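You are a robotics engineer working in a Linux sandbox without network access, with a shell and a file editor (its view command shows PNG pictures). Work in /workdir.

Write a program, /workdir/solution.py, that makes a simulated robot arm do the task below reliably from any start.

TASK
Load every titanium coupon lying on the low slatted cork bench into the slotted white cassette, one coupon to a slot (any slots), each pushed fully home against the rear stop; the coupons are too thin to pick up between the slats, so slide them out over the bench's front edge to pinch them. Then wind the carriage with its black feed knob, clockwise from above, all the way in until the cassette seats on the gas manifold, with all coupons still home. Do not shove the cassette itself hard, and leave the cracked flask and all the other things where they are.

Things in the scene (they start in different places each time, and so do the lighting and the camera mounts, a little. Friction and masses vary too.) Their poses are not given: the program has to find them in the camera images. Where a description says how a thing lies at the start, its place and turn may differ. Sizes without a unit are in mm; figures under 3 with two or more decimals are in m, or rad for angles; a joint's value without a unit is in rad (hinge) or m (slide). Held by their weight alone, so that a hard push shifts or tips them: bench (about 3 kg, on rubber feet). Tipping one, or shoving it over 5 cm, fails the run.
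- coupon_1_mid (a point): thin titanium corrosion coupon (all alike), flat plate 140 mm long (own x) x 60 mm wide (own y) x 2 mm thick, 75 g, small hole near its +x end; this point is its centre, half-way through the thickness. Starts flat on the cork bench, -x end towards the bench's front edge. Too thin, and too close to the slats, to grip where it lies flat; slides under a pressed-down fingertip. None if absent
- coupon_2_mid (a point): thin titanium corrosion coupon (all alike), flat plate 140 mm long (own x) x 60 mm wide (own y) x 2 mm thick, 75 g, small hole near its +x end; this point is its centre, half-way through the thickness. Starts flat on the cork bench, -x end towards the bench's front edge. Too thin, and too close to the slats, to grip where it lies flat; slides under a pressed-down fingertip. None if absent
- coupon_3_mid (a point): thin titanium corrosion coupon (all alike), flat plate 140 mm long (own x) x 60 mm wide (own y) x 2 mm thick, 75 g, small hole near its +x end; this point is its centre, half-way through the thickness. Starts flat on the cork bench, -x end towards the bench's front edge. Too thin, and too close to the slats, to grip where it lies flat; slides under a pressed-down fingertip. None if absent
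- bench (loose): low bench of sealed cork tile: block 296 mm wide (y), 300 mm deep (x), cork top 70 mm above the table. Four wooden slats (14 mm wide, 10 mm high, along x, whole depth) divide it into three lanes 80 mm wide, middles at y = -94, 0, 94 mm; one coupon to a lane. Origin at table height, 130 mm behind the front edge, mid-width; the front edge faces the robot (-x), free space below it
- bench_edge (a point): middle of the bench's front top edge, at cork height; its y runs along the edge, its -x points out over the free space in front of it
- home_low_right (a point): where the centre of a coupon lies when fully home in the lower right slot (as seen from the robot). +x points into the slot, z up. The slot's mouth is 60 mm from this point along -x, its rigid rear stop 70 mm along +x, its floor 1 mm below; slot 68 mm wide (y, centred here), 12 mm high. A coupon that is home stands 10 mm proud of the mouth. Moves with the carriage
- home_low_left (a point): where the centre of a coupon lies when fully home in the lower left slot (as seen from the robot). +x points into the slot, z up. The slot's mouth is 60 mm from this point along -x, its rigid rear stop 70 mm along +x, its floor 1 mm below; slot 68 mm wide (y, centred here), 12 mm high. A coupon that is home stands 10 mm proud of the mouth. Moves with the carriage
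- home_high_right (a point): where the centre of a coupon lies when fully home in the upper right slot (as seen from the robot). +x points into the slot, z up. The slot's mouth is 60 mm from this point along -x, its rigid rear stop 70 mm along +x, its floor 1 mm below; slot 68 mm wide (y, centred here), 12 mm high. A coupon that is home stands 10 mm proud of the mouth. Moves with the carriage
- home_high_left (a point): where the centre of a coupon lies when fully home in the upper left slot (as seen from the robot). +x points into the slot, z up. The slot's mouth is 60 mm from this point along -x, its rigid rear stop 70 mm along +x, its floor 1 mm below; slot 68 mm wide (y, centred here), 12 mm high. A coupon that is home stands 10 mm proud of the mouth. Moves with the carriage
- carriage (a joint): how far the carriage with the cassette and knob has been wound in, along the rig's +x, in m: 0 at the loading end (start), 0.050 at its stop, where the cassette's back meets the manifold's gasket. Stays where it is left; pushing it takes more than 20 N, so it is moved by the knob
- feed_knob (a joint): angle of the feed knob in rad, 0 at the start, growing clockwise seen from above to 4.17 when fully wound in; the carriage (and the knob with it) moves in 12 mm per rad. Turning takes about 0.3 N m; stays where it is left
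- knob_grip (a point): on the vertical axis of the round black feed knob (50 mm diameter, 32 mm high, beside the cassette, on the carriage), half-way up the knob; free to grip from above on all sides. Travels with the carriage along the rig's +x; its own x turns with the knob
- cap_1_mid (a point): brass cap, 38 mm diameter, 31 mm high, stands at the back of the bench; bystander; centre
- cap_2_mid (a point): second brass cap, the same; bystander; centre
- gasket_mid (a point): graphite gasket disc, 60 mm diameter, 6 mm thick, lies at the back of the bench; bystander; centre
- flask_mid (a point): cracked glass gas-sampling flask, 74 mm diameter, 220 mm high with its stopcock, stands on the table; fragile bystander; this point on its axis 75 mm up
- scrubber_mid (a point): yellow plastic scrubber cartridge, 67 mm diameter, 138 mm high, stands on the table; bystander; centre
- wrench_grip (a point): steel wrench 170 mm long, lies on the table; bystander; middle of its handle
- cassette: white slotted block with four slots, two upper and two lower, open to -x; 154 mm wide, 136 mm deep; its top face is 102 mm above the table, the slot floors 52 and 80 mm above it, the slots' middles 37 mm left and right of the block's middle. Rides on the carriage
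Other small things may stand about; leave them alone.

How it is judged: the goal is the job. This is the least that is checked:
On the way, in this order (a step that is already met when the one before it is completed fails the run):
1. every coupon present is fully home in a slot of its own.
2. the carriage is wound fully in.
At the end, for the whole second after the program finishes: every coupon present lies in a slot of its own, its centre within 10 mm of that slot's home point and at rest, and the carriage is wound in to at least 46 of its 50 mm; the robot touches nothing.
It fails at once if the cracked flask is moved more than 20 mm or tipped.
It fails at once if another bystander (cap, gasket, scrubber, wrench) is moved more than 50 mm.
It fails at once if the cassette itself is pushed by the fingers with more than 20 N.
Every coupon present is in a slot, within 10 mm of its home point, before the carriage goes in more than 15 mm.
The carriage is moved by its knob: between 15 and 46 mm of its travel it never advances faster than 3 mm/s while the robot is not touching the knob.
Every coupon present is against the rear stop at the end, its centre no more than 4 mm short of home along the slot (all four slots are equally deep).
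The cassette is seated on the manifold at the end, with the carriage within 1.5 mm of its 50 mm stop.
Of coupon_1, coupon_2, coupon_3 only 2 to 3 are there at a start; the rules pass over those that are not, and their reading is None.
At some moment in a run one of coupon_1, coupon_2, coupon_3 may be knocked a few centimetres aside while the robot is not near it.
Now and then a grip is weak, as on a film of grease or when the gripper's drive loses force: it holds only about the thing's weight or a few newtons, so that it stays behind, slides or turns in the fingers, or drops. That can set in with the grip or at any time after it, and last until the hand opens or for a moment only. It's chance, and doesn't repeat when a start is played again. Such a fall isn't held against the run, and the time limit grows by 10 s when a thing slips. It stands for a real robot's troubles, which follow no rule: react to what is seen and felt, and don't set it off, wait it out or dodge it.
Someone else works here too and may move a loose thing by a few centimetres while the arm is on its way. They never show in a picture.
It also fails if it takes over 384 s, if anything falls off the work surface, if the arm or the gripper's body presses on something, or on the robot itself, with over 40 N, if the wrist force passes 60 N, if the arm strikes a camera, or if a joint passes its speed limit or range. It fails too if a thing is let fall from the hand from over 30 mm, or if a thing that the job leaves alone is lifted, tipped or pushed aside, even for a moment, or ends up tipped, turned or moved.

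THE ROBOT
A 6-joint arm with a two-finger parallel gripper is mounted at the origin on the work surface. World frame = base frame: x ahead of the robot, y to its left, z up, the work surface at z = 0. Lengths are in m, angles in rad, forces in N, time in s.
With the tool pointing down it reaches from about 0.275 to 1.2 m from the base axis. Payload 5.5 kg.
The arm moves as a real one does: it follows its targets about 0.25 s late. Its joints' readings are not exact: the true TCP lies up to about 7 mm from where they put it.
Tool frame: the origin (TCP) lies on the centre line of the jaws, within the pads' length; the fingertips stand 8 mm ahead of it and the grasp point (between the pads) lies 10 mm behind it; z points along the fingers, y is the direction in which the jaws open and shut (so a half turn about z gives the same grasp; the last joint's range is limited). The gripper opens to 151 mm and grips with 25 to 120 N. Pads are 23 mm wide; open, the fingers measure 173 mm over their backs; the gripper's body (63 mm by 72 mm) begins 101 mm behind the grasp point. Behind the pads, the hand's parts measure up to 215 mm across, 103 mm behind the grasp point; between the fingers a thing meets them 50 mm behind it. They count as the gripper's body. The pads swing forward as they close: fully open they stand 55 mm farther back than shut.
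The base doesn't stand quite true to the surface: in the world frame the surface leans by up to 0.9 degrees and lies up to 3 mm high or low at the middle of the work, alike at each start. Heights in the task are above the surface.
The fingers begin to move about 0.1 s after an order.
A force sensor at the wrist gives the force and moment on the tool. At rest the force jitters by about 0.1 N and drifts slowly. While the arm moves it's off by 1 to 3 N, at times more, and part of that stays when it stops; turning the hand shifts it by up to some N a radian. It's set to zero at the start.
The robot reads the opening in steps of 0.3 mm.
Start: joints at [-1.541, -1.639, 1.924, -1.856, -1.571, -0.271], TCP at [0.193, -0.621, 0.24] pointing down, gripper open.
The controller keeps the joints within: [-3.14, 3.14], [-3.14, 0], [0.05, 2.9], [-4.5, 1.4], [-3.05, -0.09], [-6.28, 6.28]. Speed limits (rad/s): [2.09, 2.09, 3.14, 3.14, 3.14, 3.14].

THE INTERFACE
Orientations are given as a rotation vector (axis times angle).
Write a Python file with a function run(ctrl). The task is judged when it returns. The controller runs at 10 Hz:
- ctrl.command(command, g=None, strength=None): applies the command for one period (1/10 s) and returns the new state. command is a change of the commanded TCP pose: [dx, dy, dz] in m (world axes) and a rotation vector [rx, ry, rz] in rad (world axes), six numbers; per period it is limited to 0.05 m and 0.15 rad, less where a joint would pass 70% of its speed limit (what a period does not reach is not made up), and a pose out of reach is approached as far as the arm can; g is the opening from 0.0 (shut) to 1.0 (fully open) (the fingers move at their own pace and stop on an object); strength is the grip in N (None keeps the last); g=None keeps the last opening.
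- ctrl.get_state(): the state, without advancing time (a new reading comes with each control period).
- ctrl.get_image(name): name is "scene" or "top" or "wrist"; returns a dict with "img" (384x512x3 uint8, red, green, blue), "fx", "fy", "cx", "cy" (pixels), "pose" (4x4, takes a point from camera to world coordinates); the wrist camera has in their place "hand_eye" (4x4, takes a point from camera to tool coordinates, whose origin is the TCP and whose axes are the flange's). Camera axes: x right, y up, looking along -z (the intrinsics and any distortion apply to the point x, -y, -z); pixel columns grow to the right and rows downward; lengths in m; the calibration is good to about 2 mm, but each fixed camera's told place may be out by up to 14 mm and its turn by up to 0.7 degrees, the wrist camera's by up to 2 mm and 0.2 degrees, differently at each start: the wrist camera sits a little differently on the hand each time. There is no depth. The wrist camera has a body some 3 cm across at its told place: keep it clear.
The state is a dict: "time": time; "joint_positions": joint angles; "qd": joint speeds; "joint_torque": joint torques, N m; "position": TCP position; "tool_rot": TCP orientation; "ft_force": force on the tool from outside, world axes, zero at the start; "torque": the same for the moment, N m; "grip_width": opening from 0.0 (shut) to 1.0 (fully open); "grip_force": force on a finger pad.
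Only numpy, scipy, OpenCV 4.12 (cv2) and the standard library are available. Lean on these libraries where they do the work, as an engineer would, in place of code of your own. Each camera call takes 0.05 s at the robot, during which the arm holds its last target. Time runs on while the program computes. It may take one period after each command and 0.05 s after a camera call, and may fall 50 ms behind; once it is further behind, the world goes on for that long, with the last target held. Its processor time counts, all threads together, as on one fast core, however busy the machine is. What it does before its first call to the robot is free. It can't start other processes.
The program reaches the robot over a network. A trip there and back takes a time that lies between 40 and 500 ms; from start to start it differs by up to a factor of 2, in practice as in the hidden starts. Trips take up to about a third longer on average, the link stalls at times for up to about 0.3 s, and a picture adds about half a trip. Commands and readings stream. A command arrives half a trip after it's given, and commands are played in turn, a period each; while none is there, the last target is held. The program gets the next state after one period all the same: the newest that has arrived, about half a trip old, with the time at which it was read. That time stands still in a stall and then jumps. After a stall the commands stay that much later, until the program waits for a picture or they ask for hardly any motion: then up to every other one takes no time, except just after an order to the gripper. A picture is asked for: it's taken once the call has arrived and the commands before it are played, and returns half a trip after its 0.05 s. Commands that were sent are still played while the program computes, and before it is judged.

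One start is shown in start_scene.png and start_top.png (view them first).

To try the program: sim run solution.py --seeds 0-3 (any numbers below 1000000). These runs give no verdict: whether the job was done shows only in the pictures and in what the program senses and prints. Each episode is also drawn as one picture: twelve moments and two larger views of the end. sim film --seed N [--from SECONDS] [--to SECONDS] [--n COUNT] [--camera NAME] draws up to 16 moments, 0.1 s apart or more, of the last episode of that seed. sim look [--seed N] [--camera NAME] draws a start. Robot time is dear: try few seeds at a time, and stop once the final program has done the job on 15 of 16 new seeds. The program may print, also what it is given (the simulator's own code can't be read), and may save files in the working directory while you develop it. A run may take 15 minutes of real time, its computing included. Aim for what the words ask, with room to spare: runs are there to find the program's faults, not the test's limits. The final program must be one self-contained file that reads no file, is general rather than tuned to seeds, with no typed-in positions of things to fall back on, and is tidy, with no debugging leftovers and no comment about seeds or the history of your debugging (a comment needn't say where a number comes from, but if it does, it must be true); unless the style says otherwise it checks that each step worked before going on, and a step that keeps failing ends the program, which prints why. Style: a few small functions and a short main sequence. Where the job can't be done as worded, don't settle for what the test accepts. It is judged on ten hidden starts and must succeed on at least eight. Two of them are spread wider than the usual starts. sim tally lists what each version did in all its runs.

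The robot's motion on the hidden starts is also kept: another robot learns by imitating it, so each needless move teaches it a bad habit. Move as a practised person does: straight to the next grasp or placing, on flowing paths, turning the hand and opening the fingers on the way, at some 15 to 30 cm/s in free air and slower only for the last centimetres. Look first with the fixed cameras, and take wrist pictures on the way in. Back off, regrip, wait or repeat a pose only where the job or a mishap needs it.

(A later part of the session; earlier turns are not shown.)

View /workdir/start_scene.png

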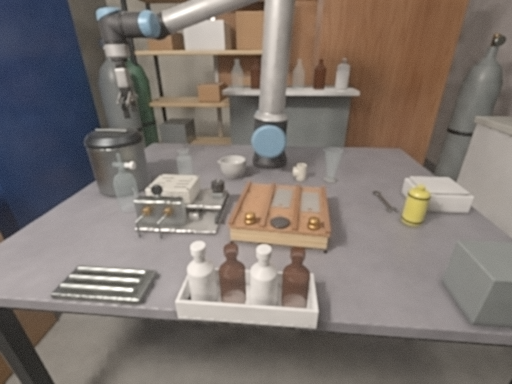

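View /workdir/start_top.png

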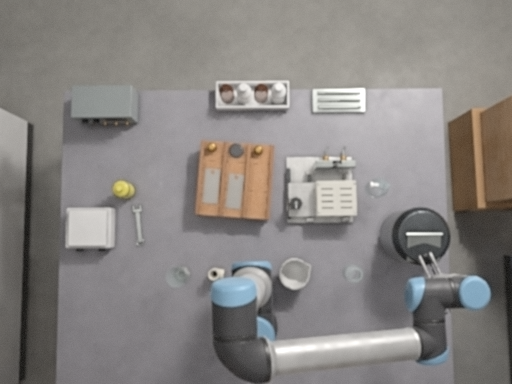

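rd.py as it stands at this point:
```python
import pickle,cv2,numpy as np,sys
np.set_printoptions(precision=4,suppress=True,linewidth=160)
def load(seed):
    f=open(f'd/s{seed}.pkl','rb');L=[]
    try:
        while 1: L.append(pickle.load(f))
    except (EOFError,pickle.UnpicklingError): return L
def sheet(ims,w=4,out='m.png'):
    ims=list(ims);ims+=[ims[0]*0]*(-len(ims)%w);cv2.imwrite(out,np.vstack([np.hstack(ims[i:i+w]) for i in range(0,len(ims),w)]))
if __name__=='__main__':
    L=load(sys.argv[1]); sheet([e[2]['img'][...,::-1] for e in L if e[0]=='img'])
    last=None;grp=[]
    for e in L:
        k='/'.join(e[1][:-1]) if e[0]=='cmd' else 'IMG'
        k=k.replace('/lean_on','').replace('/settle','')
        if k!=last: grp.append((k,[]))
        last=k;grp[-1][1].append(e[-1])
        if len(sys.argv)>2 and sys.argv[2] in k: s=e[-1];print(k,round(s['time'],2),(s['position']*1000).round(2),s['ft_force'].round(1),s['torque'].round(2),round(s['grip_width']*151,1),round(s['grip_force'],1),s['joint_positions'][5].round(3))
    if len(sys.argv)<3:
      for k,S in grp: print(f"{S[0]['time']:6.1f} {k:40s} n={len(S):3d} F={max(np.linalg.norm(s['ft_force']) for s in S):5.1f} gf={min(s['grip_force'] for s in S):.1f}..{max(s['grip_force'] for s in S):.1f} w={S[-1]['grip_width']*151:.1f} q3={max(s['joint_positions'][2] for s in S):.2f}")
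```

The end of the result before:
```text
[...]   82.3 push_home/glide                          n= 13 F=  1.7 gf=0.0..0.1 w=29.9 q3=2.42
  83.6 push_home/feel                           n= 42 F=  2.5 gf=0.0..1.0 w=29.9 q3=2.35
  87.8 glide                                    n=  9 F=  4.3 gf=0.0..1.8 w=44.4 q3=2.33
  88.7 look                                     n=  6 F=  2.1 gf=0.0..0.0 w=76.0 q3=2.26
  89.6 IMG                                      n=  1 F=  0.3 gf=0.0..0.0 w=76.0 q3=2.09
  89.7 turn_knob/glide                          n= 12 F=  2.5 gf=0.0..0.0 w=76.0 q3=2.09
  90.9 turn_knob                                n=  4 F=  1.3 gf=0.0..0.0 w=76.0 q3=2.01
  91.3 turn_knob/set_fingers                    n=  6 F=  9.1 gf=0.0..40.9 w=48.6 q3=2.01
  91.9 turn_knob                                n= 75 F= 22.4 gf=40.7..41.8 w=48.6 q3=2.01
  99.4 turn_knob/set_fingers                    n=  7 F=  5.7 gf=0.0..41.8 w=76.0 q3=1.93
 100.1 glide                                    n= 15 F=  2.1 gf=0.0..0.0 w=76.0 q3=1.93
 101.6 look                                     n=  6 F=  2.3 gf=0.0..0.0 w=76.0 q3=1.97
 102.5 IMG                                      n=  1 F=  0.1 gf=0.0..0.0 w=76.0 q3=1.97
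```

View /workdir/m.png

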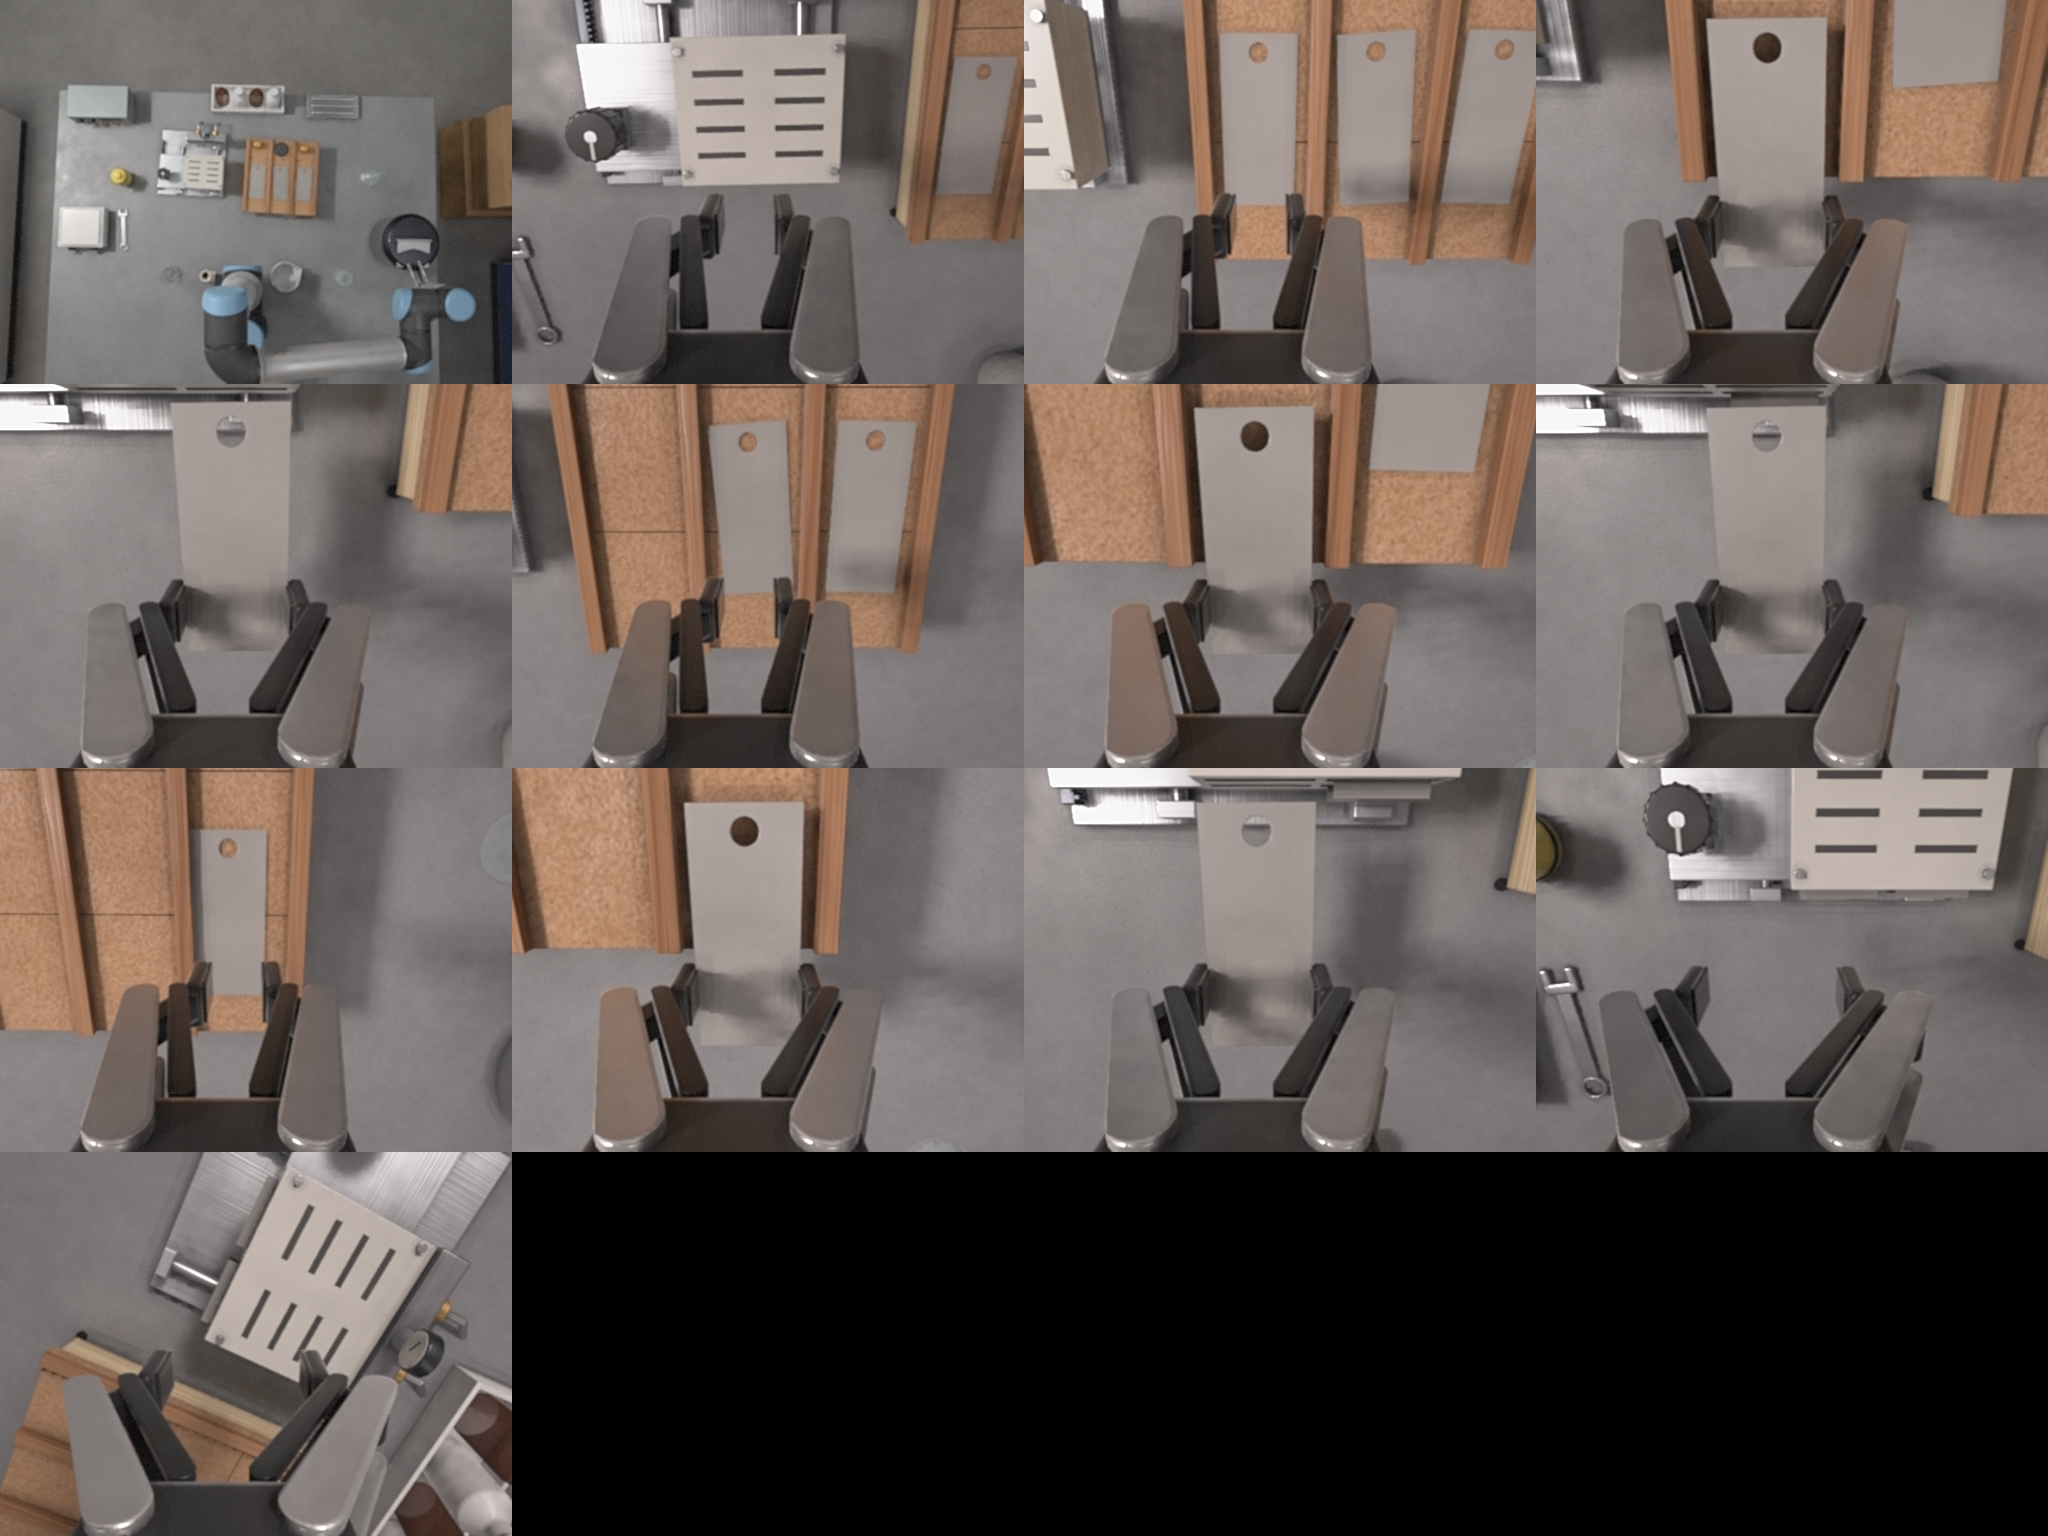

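```bash
cd /workdir; python3 rd.py 2 pinch | sed -n 1,24p;  python3 rd.py 2 turn_knob | sed -n 17,100p | awk 'NR%3==0 || NR>70'; python3 -c "
from rd import *
I=[[e[2]['img'][...,::-1] for e in load(s) if e[0]=='img'] for s in (0,1)]
sheet([cv2.resize(i[:280,100:400],None,fx=2,fy=2,interpolation=cv2.INTER_CUBIC) for i in (I[0][-1],I[1][-1],I[1][-2])],3)"; sim film --seed 2 --from 14.6 --to 17.6 --n 16 --camera wrist
```

View /workdir/m.png

```text
pinch/glide 15.03 [506.29 -42.53  84.39] [ 3.2 -1.   8.5] [-0.18 -1.26 -0.06] 29.9 4.3 -0.379
pinch/glide 15.11 [506.02 -42.51  84.41] [ 2.9 -0.5  8.2] [-0.19 -1.24 -0.06] 29.9 4.1 -0.379
pinch/glide 15.16 [505.91 -42.49  84.38] [ 2.9 -0.5  8.1] [-0.2  -1.22 -0.07] 29.9 4.1 -0.379
pinch/glide 15.32 [505.34 -42.34  84.58] [ 0.8 -0.1  2.4] [-0.18 -0.38 -0.02] 29.9 1.1 -0.379
pinch/glide 15.38 [504.84 -42.13  84.93] [-0.3  0.8 -0.4] [ 0.02  0.01 -0.  ] 29.9 0.0 -0.379
pinch/glide 15.52 [503.58 -41.95  89.47] [ 0.2 -0.   0.1] [ 0.01 -0.08 -0.  ] 35.2 0.0 -0.38
pinch/glide 15.62 [499.71 -41.83  94.57] [ 0.9 -0.3  0.6] [ 0.01 -0.13 -0.  ] 52.2 0.0 -0.383
pinch/glide 15.69 [495.08 -41.65  97.28] [0.9 0.4 0.9] [ 0.   -0.14 -0.  ] 63.1 0.0 -0.387
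pinch/glide 15.8 [484.13 -41.12 100.32] [0.7 1.  1.3] [ 0.01 -0.07 -0.  ] 76.0 0.0 -0.396
pinch/glide 15.9 [472.75 -40.51 101.62] [0.6 1.  0.8] [0.01 0.03 0.01] 76.0 0.0 -0.406
pinch/glide 16.02 [461.8  -39.9  100.32] [-0.2 -0.9  1.2] [0.01 0.09 0.  ] 76.0 0.0 -0.416
pinch/glide 16.12 [455.78 -39.51  95.55] [-0.8 -0.   0.3] [0.02 0.09 0.  ] 76.0 0.0 -0.422
pinch 16.23 [453.56 -39.33  88.15] [ 0.7 -1.   0.5] [ 0.02  0.05 -0.  ] 76.0 0.0 -0.424
pinch 16.3 [453.38 -39.29  83.48] [0.6 0.4 0.3] [0.02 0.02 0.01] 76.0 0.0 -0.424
pinch 16.42 [453.72 -39.25  76.76] [ 0.4 -0.3 -0.3] [ 0.02 -0.01 -0.  ] 76.0 0.0 -0.424
pinch 16.52 [454.16 -39.29  73.15] [-0.  -1.   0.3] [-0.14  0.14 -0.01] 76.0 0.4 -0.423
pinch/set_fingers 16.6 [454.38 -39.32  71.8 ] [-0.4 -0.6  0.7] [-0.19  0.12 -0.01] 76.0 0.4 -0.423
pinch/set_fingers 16.73 [454.56 -39.3   70.59] [-0.4 -0.6  0.3] [-0.12  0.06 -0.01] 76.0 0.3 -0.423
pinch/set_fingers 16.79 [454.64 -39.33  70.3 ] [-0.1 -0.4 -0.1] [-0.   -0.02  0.01] 76.0 0.0 -0.423
pinch/set_fingers 16.79 [454.64 -39.33  70.3 ] [-0.1 -0.4 -0.1] [-0.   -0.02  0.01] 76.0 0.0 -0.423
pinch/set_fingers 17.01 [454.67 -39.28  69.89] [-0.4  1.2  1.7] [0.44 0.15 0.01] 59.2 15.4 -0.423
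pinch/glide 17.12 [454.83 -39.36  70.02] [-1.9  0.5  4.6] [0.34 0.62 0.01] 57.8 41.3 -0.423
pinch/glide 17.19 [454.84 -39.35  70.03] [-2.   0.5  4.9] [0.35 0.64 0.02] 57.8 41.3 -0.423
pinch/glide 17.32 [454.82 -39.35  70.01] [-2.1  0.6  4.9] [0.35 0.66 0.02] 57.8 41.3 -0.423
turn_knob/set_fingers 91.54 [622.99 333.15  82.74] [-0.   0.1  0.2] [ 0.02 -0.01  0.  ] 76.0 0.0 0.292
turn_knob/set_fingers 91.8 [623.13 333.69  82.94] [-4.1  3.6  7.2] [ 1.55  1.51 -0.01] 48.6 40.9 0.292
turn_knob 92.12 [623.12 333.68  82.93] [-4.3  3.   7.7] [1.47 1.6  0.03] 48.6 40.9 0.292
turn_knob 92.35 [623.42 333.61  82.9 ] [-3.8  2.3  7.5] [1.16 1.54 0.24] 48.6 40.9 0.317
turn_knob 92.68 [625.46 333.37  82.89] [-2.9  0.7  7.6] [0.32 1.52 0.25] 48.6 40.9 0.487
turn_knob 93.01 [628.56 333.02  82.87] [-4.1 -1.4  8.9] [-0.62  1.94  0.25] 48.6 41.1 0.75
turn_knob 93.33 [631.73 332.68  82.83] [-6.3 -3.9 10.6] [-1.44  2.68  0.24] 48.6 41.3 1.027
turn_knob 93.63 [634.76 332.41  82.77] [-8.2 -5.9 13.9] [-1.97  3.53  0.22] 48.6 41.5 1.294
turn_knob 93.91 [637.49 332.23  82.74] [-10.5  -5.4  14.4] [-2.16  4.34  0.2 ] 48.6 41.6 1.539
turn_knob 94.22 [640.67 332.02  82.7 ] [-12.2  -5.5  16.1] [-2.02  5.16  0.19] 48.6 41.7 1.822
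turn_knob 94.53 [643.69 331.91  82.68] [-12.8  -3.8  16.5] [-1.58  5.71  0.16] 48.6 41.8 2.091
turn_knob 94.83 [646.71 331.86  82.65] [-15.1  -3.   15.7] [-0.91  6.02  0.13] 48.6 41.8 2.357
turn_knob 95.12 [648.86 331.85  82.64] [-13.6  -2.   15.7] [-0.35  5.95  0.14] 48.6 41.8 2.546
turn_knob 95.44 [652.07 331.86  82.63] [-13.2   0.5  13.7] [0.59 5.65 0.14] 48.6 41.7 2.823
turn_knob 95.74 [655.19 331.86  82.6 ] [-13.7   1.6  12.5] [1.52 5.06 0.15] 48.6 41.5 3.091
turn_knob 96.03 [658.29 331.88  82.59] [-10.3   4.8   9.5] [2.4  4.26 0.17] 48.6 41.3 3.352
turn_knob 96.33 [661.54 331.87  82.59] [-7.8  6.8  7.3] [3.19 3.29 0.18] 48.6 41.0 3.621
turn_knob 96.62 [664.5  331.89  82.58] [-5.5  9.6  4.6] [3.79 2.31 0.2 ] 48.6 40.8 3.864
turn_knob 96.94 [666.79 331.87  82.59] [-4.2  9.4  2.3] [4.12 1.48 0.23] 48.6 40.8 4.052
turn_knob 97.23 [668.14 331.89  82.59] [-2.2  9.9  1.6] [4.16 0.95 0.24] 48.6 41.0 4.16
turn_knob 97.53 [668.98 331.91  82.58] [-1.7  9.9  0.5] [4.07 0.61 0.26] 48.6 41.1 4.229
turn_knob 97.83 [669.52 331.91  82.6 ] [-1.4  9.3  0.1] [3.9  0.41 0.27] 48.6 41.2 4.273
turn_knob 98.09 [669.92 331.92  82.59] [-0.9  8.6  0.1] [3.73 0.27 0.27] 48.6 41.2 4.306
turn_knob 98.3 [670.24 331.93  82.59] [-0.5  8.8  0.3] [3.6  0.18 0.28] 48.6 41.2 4.331
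turn_knob 98.38 [670.38 331.94  82.6 ] [-0.2  8.4 -0.2] [3.56 0.16 0.27] 48.6 41.2 4.34
turn_knob 98.49 [670.52 331.92  82.58] [-0.6  8.3  0.2] [3.49 0.12 0.28] 48.6 41.3 4.354
turn_knob 98.64 [670.76 331.95  82.6 ] [-0.8  8.1 -0.3] [3.39 0.07 0.28] 48.6 41.3 4.372
turn_knob 98.72 [670.87 331.95  82.58] [-0.5  7.7 -0.2] [3.35 0.03 0.28] 48.6 41.3 4.382
turn_knob 98.81 [671.   331.94  82.58] [-0.3  7.7 -0.1] [3.29 0.01 0.27] 48.6 41.3 4.392
turn_knob 98.92 [671.17 331.93  82.58] [-0.1  7.4  0.1] [ 3.25 -0.04  0.27] 48.6 41.3 4.405
turn_knob 98.98 [671.26 331.96  82.58] [-0.1  7.6 -0.3] [ 3.2  -0.06  0.28] 48.6 41.3 4.413
turn_knob 99.09 [671.44 331.97  82.6 ] [ 0.3  7.5 -0.6] [ 3.14 -0.08  0.29] 48.6 41.3 4.426
turn_knob 99.17 [671.55 331.96  82.59] [ 0.6  7.2 -0.6] [ 3.09 -0.11  0.29] 48.6 41.3 4.436
turn_knob 99.34 [671.75 331.92  82.59] [-0.8  5.7  0.7] [2.32 0.17 1.15] 48.6 41.4 4.455
turn_knob/set_fingers 99.38 [671.8  331.87  82.57] [-1.4  4.8  1.2] [2.09 0.29 1.41] 48.6 41.4 4.46
turn_knob/set_fingers 99.53 [671.96 331.68  82.54] [-1.9  2.6  1.5] [0.98 0.56 1.74] 48.6 41.6 4.477
turn_knob/set_fingers 99.62 [672.12 331.47  82.55] [-2.5 -0.1  2.6] [0.14 0.79 1.86] 48.6 41.7 4.489
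picture: /workdir/pics/part_0_2.png
```

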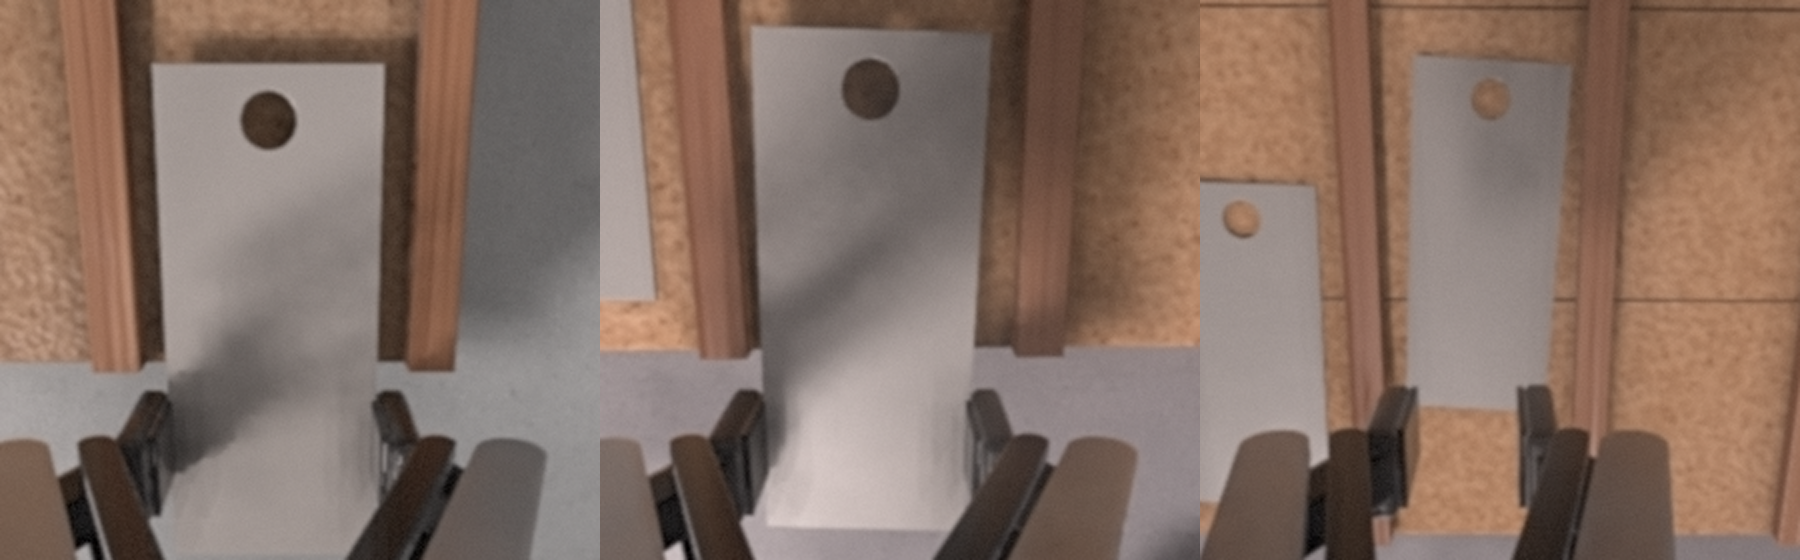

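View /workdir/pics/part_0_2.png

```bash
cd /workdir; python3 rd.py 0 pinch | tail -27;python3 rd.py 1 pinch | tail -20
```

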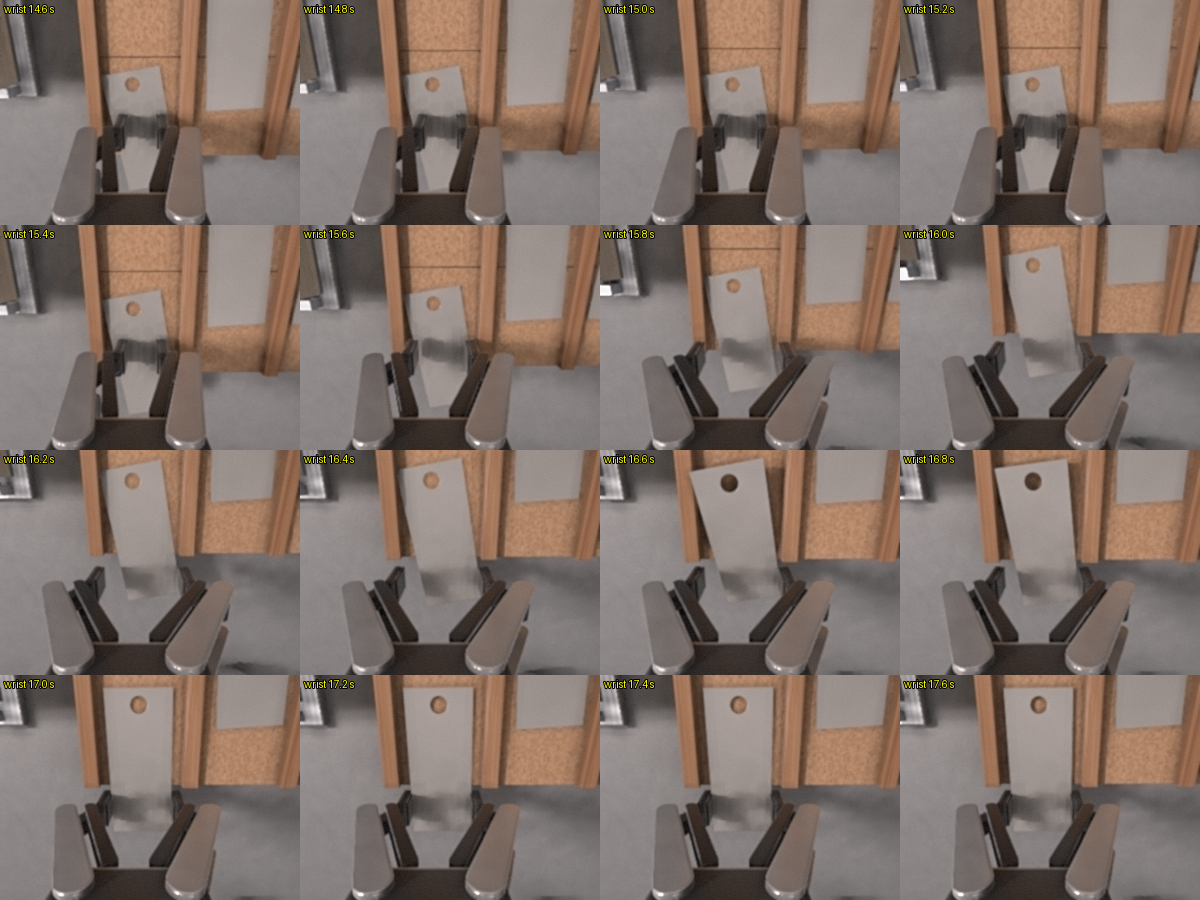

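```text
pinch/glide 41.68 [ 465.43 -204.81   84.15] [ 2.9 -0.9  7. ] [-0.44 -1.33 -0.  ] 29.9 3.7 -0.555
pinch/glide 41.78 [ 464.83 -204.43   84.39] [-0.4 -0.1  0.2] [-0.08 -0.09  0.01] 29.9 0.2 -0.555
pinch/glide 41.89 [ 464.05 -203.92   86.44] [-0.8 -0.  -0.5] [ 0.01 -0.04  0.  ] 29.9 0.0 -0.556
pinch/glide 41.95 [ 463.41 -203.81   88.79] [-0.3 -0.9 -0.4] [-0.01 -0.05  0.01] 33.8 0.0 -0.556
pinch/glide 42.08 [ 458.96 -202.99   94.65] [0.8 0.3 0.2] [-0.02 -0.12 -0.  ] 53.6 0.0 -0.562
pinch/glide 42.18 [ 450.32 -201.3    98.61] [ 0.9 -0.   0.5] [-0.01 -0.08  0.  ] 71.0 0.0 -0.572
pinch/glide 42.29 [ 438.34 -198.79  100.8 ] [ 0.3 -0.6  0.4] [-0.    0.03  0.  ] 76.0 0.0 -0.587
pinch/glide 42.38 [ 429.13 -196.9   101.1 ] [-1.   0.1  0.5] [0.03 0.1  0.  ] 76.0 0.0 -0.599
pinch/glide 42.49 [ 419.52 -194.81   98.17] [-2.  -0.7  0.6] [0.03 0.14 0.01] 76.0 0.0 -0.611
pinch/glide 42.58 [ 415.71 -193.97   93.17] [-1.5 -0.7  0.5] [0.01 0.1  0.01] 76.0 0.0 -0.617
pinch 42.66 [ 414.4  -193.61   87.85] [-0.2 -0.4  0. ] [0.02 0.08 0.  ] 76.0 0.0 -0.618
pinch 42.78 [ 414.23 -193.4    79.44] [-0.2  0.1 -0.4] [0.03 0.01 0.  ] 76.0 0.0 -0.618
pinch 42.87 [ 414.54 -193.46   75.38] [-0.1  0.4 -0.8] [ 0. -0.  0.] 76.0 0.0 -0.618
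pinch 42.98 [ 414.91 -193.53   72.12] [-0.4  0.3 -0.1] [0.01 0.01 0.  ] 76.0 0.0 -0.617
pinch/set_fingers 43.08 [ 415.12 -193.57   70.75] [-0.8  0.   0.1] [0.01 0.01 0.01] 76.0 0.0 -0.617
pinch/set_fingers 43.17 [ 415.22 -193.58   70.15] [-0.4  0.1 -0. ] [0.01 0.01 0.  ] 76.0 0.0 -0.617
pinch/set_fingers 43.28 [ 415.27 -193.6    69.75] [-0.7 -0.1  0.2] [0.02 0.01 0.01] 76.0 0.0 -0.617
pinch/set_fingers 43.39 [ 415.3  -193.61   69.59] [-0.6  0.  -0.3] [0.01 0.01 0.01] 65.7 0.0 -0.617
pinch/set_fingers 43.48 [ 415.37 -193.72   69.67] [-3.   1.8  5.8] [0.67 0.83 0.03] 57.8 41.1 -0.617
pinch/glide 43.58 [ 415.39 -193.71   69.68] [-3.2  1.7  5.5] [0.63 0.87 0.02] 57.8 41.2 -0.617
pinch/glide 43.67 [ 415.4  -193.74   69.62] [-0.4 -0.3 -0. ] [-0.05 -0.01 -0.  ] 58.1 34.0 -0.617
pinch/glide 43.78 [ 415.38 -193.71   69.57] [-0.7 -0.3  0.5] [-0.18 -0.06 -0.  ] 59.2 13.4 -0.617
pinch/glide 43.88 [ 415.29 -193.57   70.  ] [-0.5 -0.3 -0.9] [-0.02 -0.    0.  ] 59.2 13.2 -0.617
pinch/glide 43.88 [ 415.29 -193.57   70.  ] [-0.5 -0.3 -0.9] [-0.02 -0.    0.  ] 59.2 13.2 -0.617
pinch/look 44.08 [ 415.24 -193.53   76.39] [-0.6 -0.2 -1. ] [-0.    0.    0.01] 59.2 13.1 -0.617
pinch/look 44.16 [ 415.32 -193.59   80.55] [-0.6  0.6 -0.8] [0.   0.05 0.01] 57.8 43.9 -0.617
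pinch/look 44.29 [ 415.38 -193.66   85.61] [-0.6  0.3 -1. ] [0.01 0.04 0.01] 57.8 43.9 -0.617
pinch/glide 14.59 [386.15 273.65 102.89] [ 0.7  1.1 -0.3] [ 0.03 -0.09  0.02] 75.7 0.0 0.248
pinch/glide 14.69 [374.49 273.8  104.34] [0.5 0.4 0.4] [0.03 0.03 0.01] 76.0 0.0 0.254
pinch/glide 14.79 [364.05 273.89 103.56] [0.5 0.  0.7] [0.03 0.11 0.01] 76.0 0.0 0.26
pinch/glide 14.9 [356.84 273.91  99.36] [-0.3  0.2  0.6] [0.03 0.11 0.02] 76.0 0.0 0.265
pinch/glide 14.99 [354.16 273.89  93.46] [-0.1  0.2  0.8] [0.03 0.06 0.  ] 76.0 0.0 0.266
pinch 15.1 [353.46 273.85  85.88] [-0.3 -0.5  0.3] [ 0.02 -0.    0.01] 76.0 0.0 0.267
pinch 15.18 [353.66 273.76  80.9 ] [ 0.2  0.3 -1. ] [ 0.03 -0.02  0.01] 76.0 0.0 0.267
pinch 15.3 [354.08 273.73  76.5 ] [-0.6  0.6 -0.1] [-0.21  0.17 -0.  ] 76.0 0.5 0.266
pinch/set_fingers 15.4 [354.35 273.72  74.63] [ 0.3 -0.1  0.7] [-0.24  0.09 -0.01] 76.0 0.5 0.266
pinch/set_fingers 15.47 [354.47 273.73  73.84] [ 0.2 -0.2  0.7] [-0.18  0.05  0.  ] 76.0 0.4 0.266
pinch/set_fingers 15.53 [354.55 273.74  73.47] [0.2 0.2 0.4] [-0.14  0.04  0.01] 76.0 0.3 0.266
pinch/set_fingers 15.7 [354.61 273.76  72.96] [-0.2 -1.6  0.8] [-0.47  0.09  0.02] 59.2 16.5 0.266
pinch/glide 15.8 [354.75 273.79  73.04] [-2.8 -0.5  5.6] [-0.41  1.05 -0.02] 57.8 41.0 0.266
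pinch/glide 15.9 [354.75 273.8   73.02] [-3.  -0.5  6. ] [-0.42  1.11 -0.02] 57.8 41.0 0.266
pinch/glide 15.99 [354.72 273.78  73.12] [-2.3 -0.5  4.5] [-0.33  0.79 -0.02] 57.8 41.1 0.266
pinch/glide 16.08 [354.63 273.75  74.03] [-0.2 -0.1 -1.7] [0.03 0.02 0.01] 57.8 42.3 0.266
pinch/glide 16.19 [354.48 273.72  77.33] [-0.3  0.5 -1.6] [0.04 0.03 0.01] 57.8 42.3 0.266
pinch/look 16.3 [354.59 273.76  82.64] [ 0.2  1.4 -0.8] [0.04 0.02 0.02] 57.8 42.3 0.266
pinch/look 16.36 [354.67 273.77  85.4 ] [-0.   0.7 -0.8] [0.03 0.02 0.01] 57.8 42.3 0.266
pinch/look 16.5 [354.71 273.8   89.88] [ 0.   0.4 -1. ] [0.03 0.02 0.  ] 57.8 42.3 0.266
```

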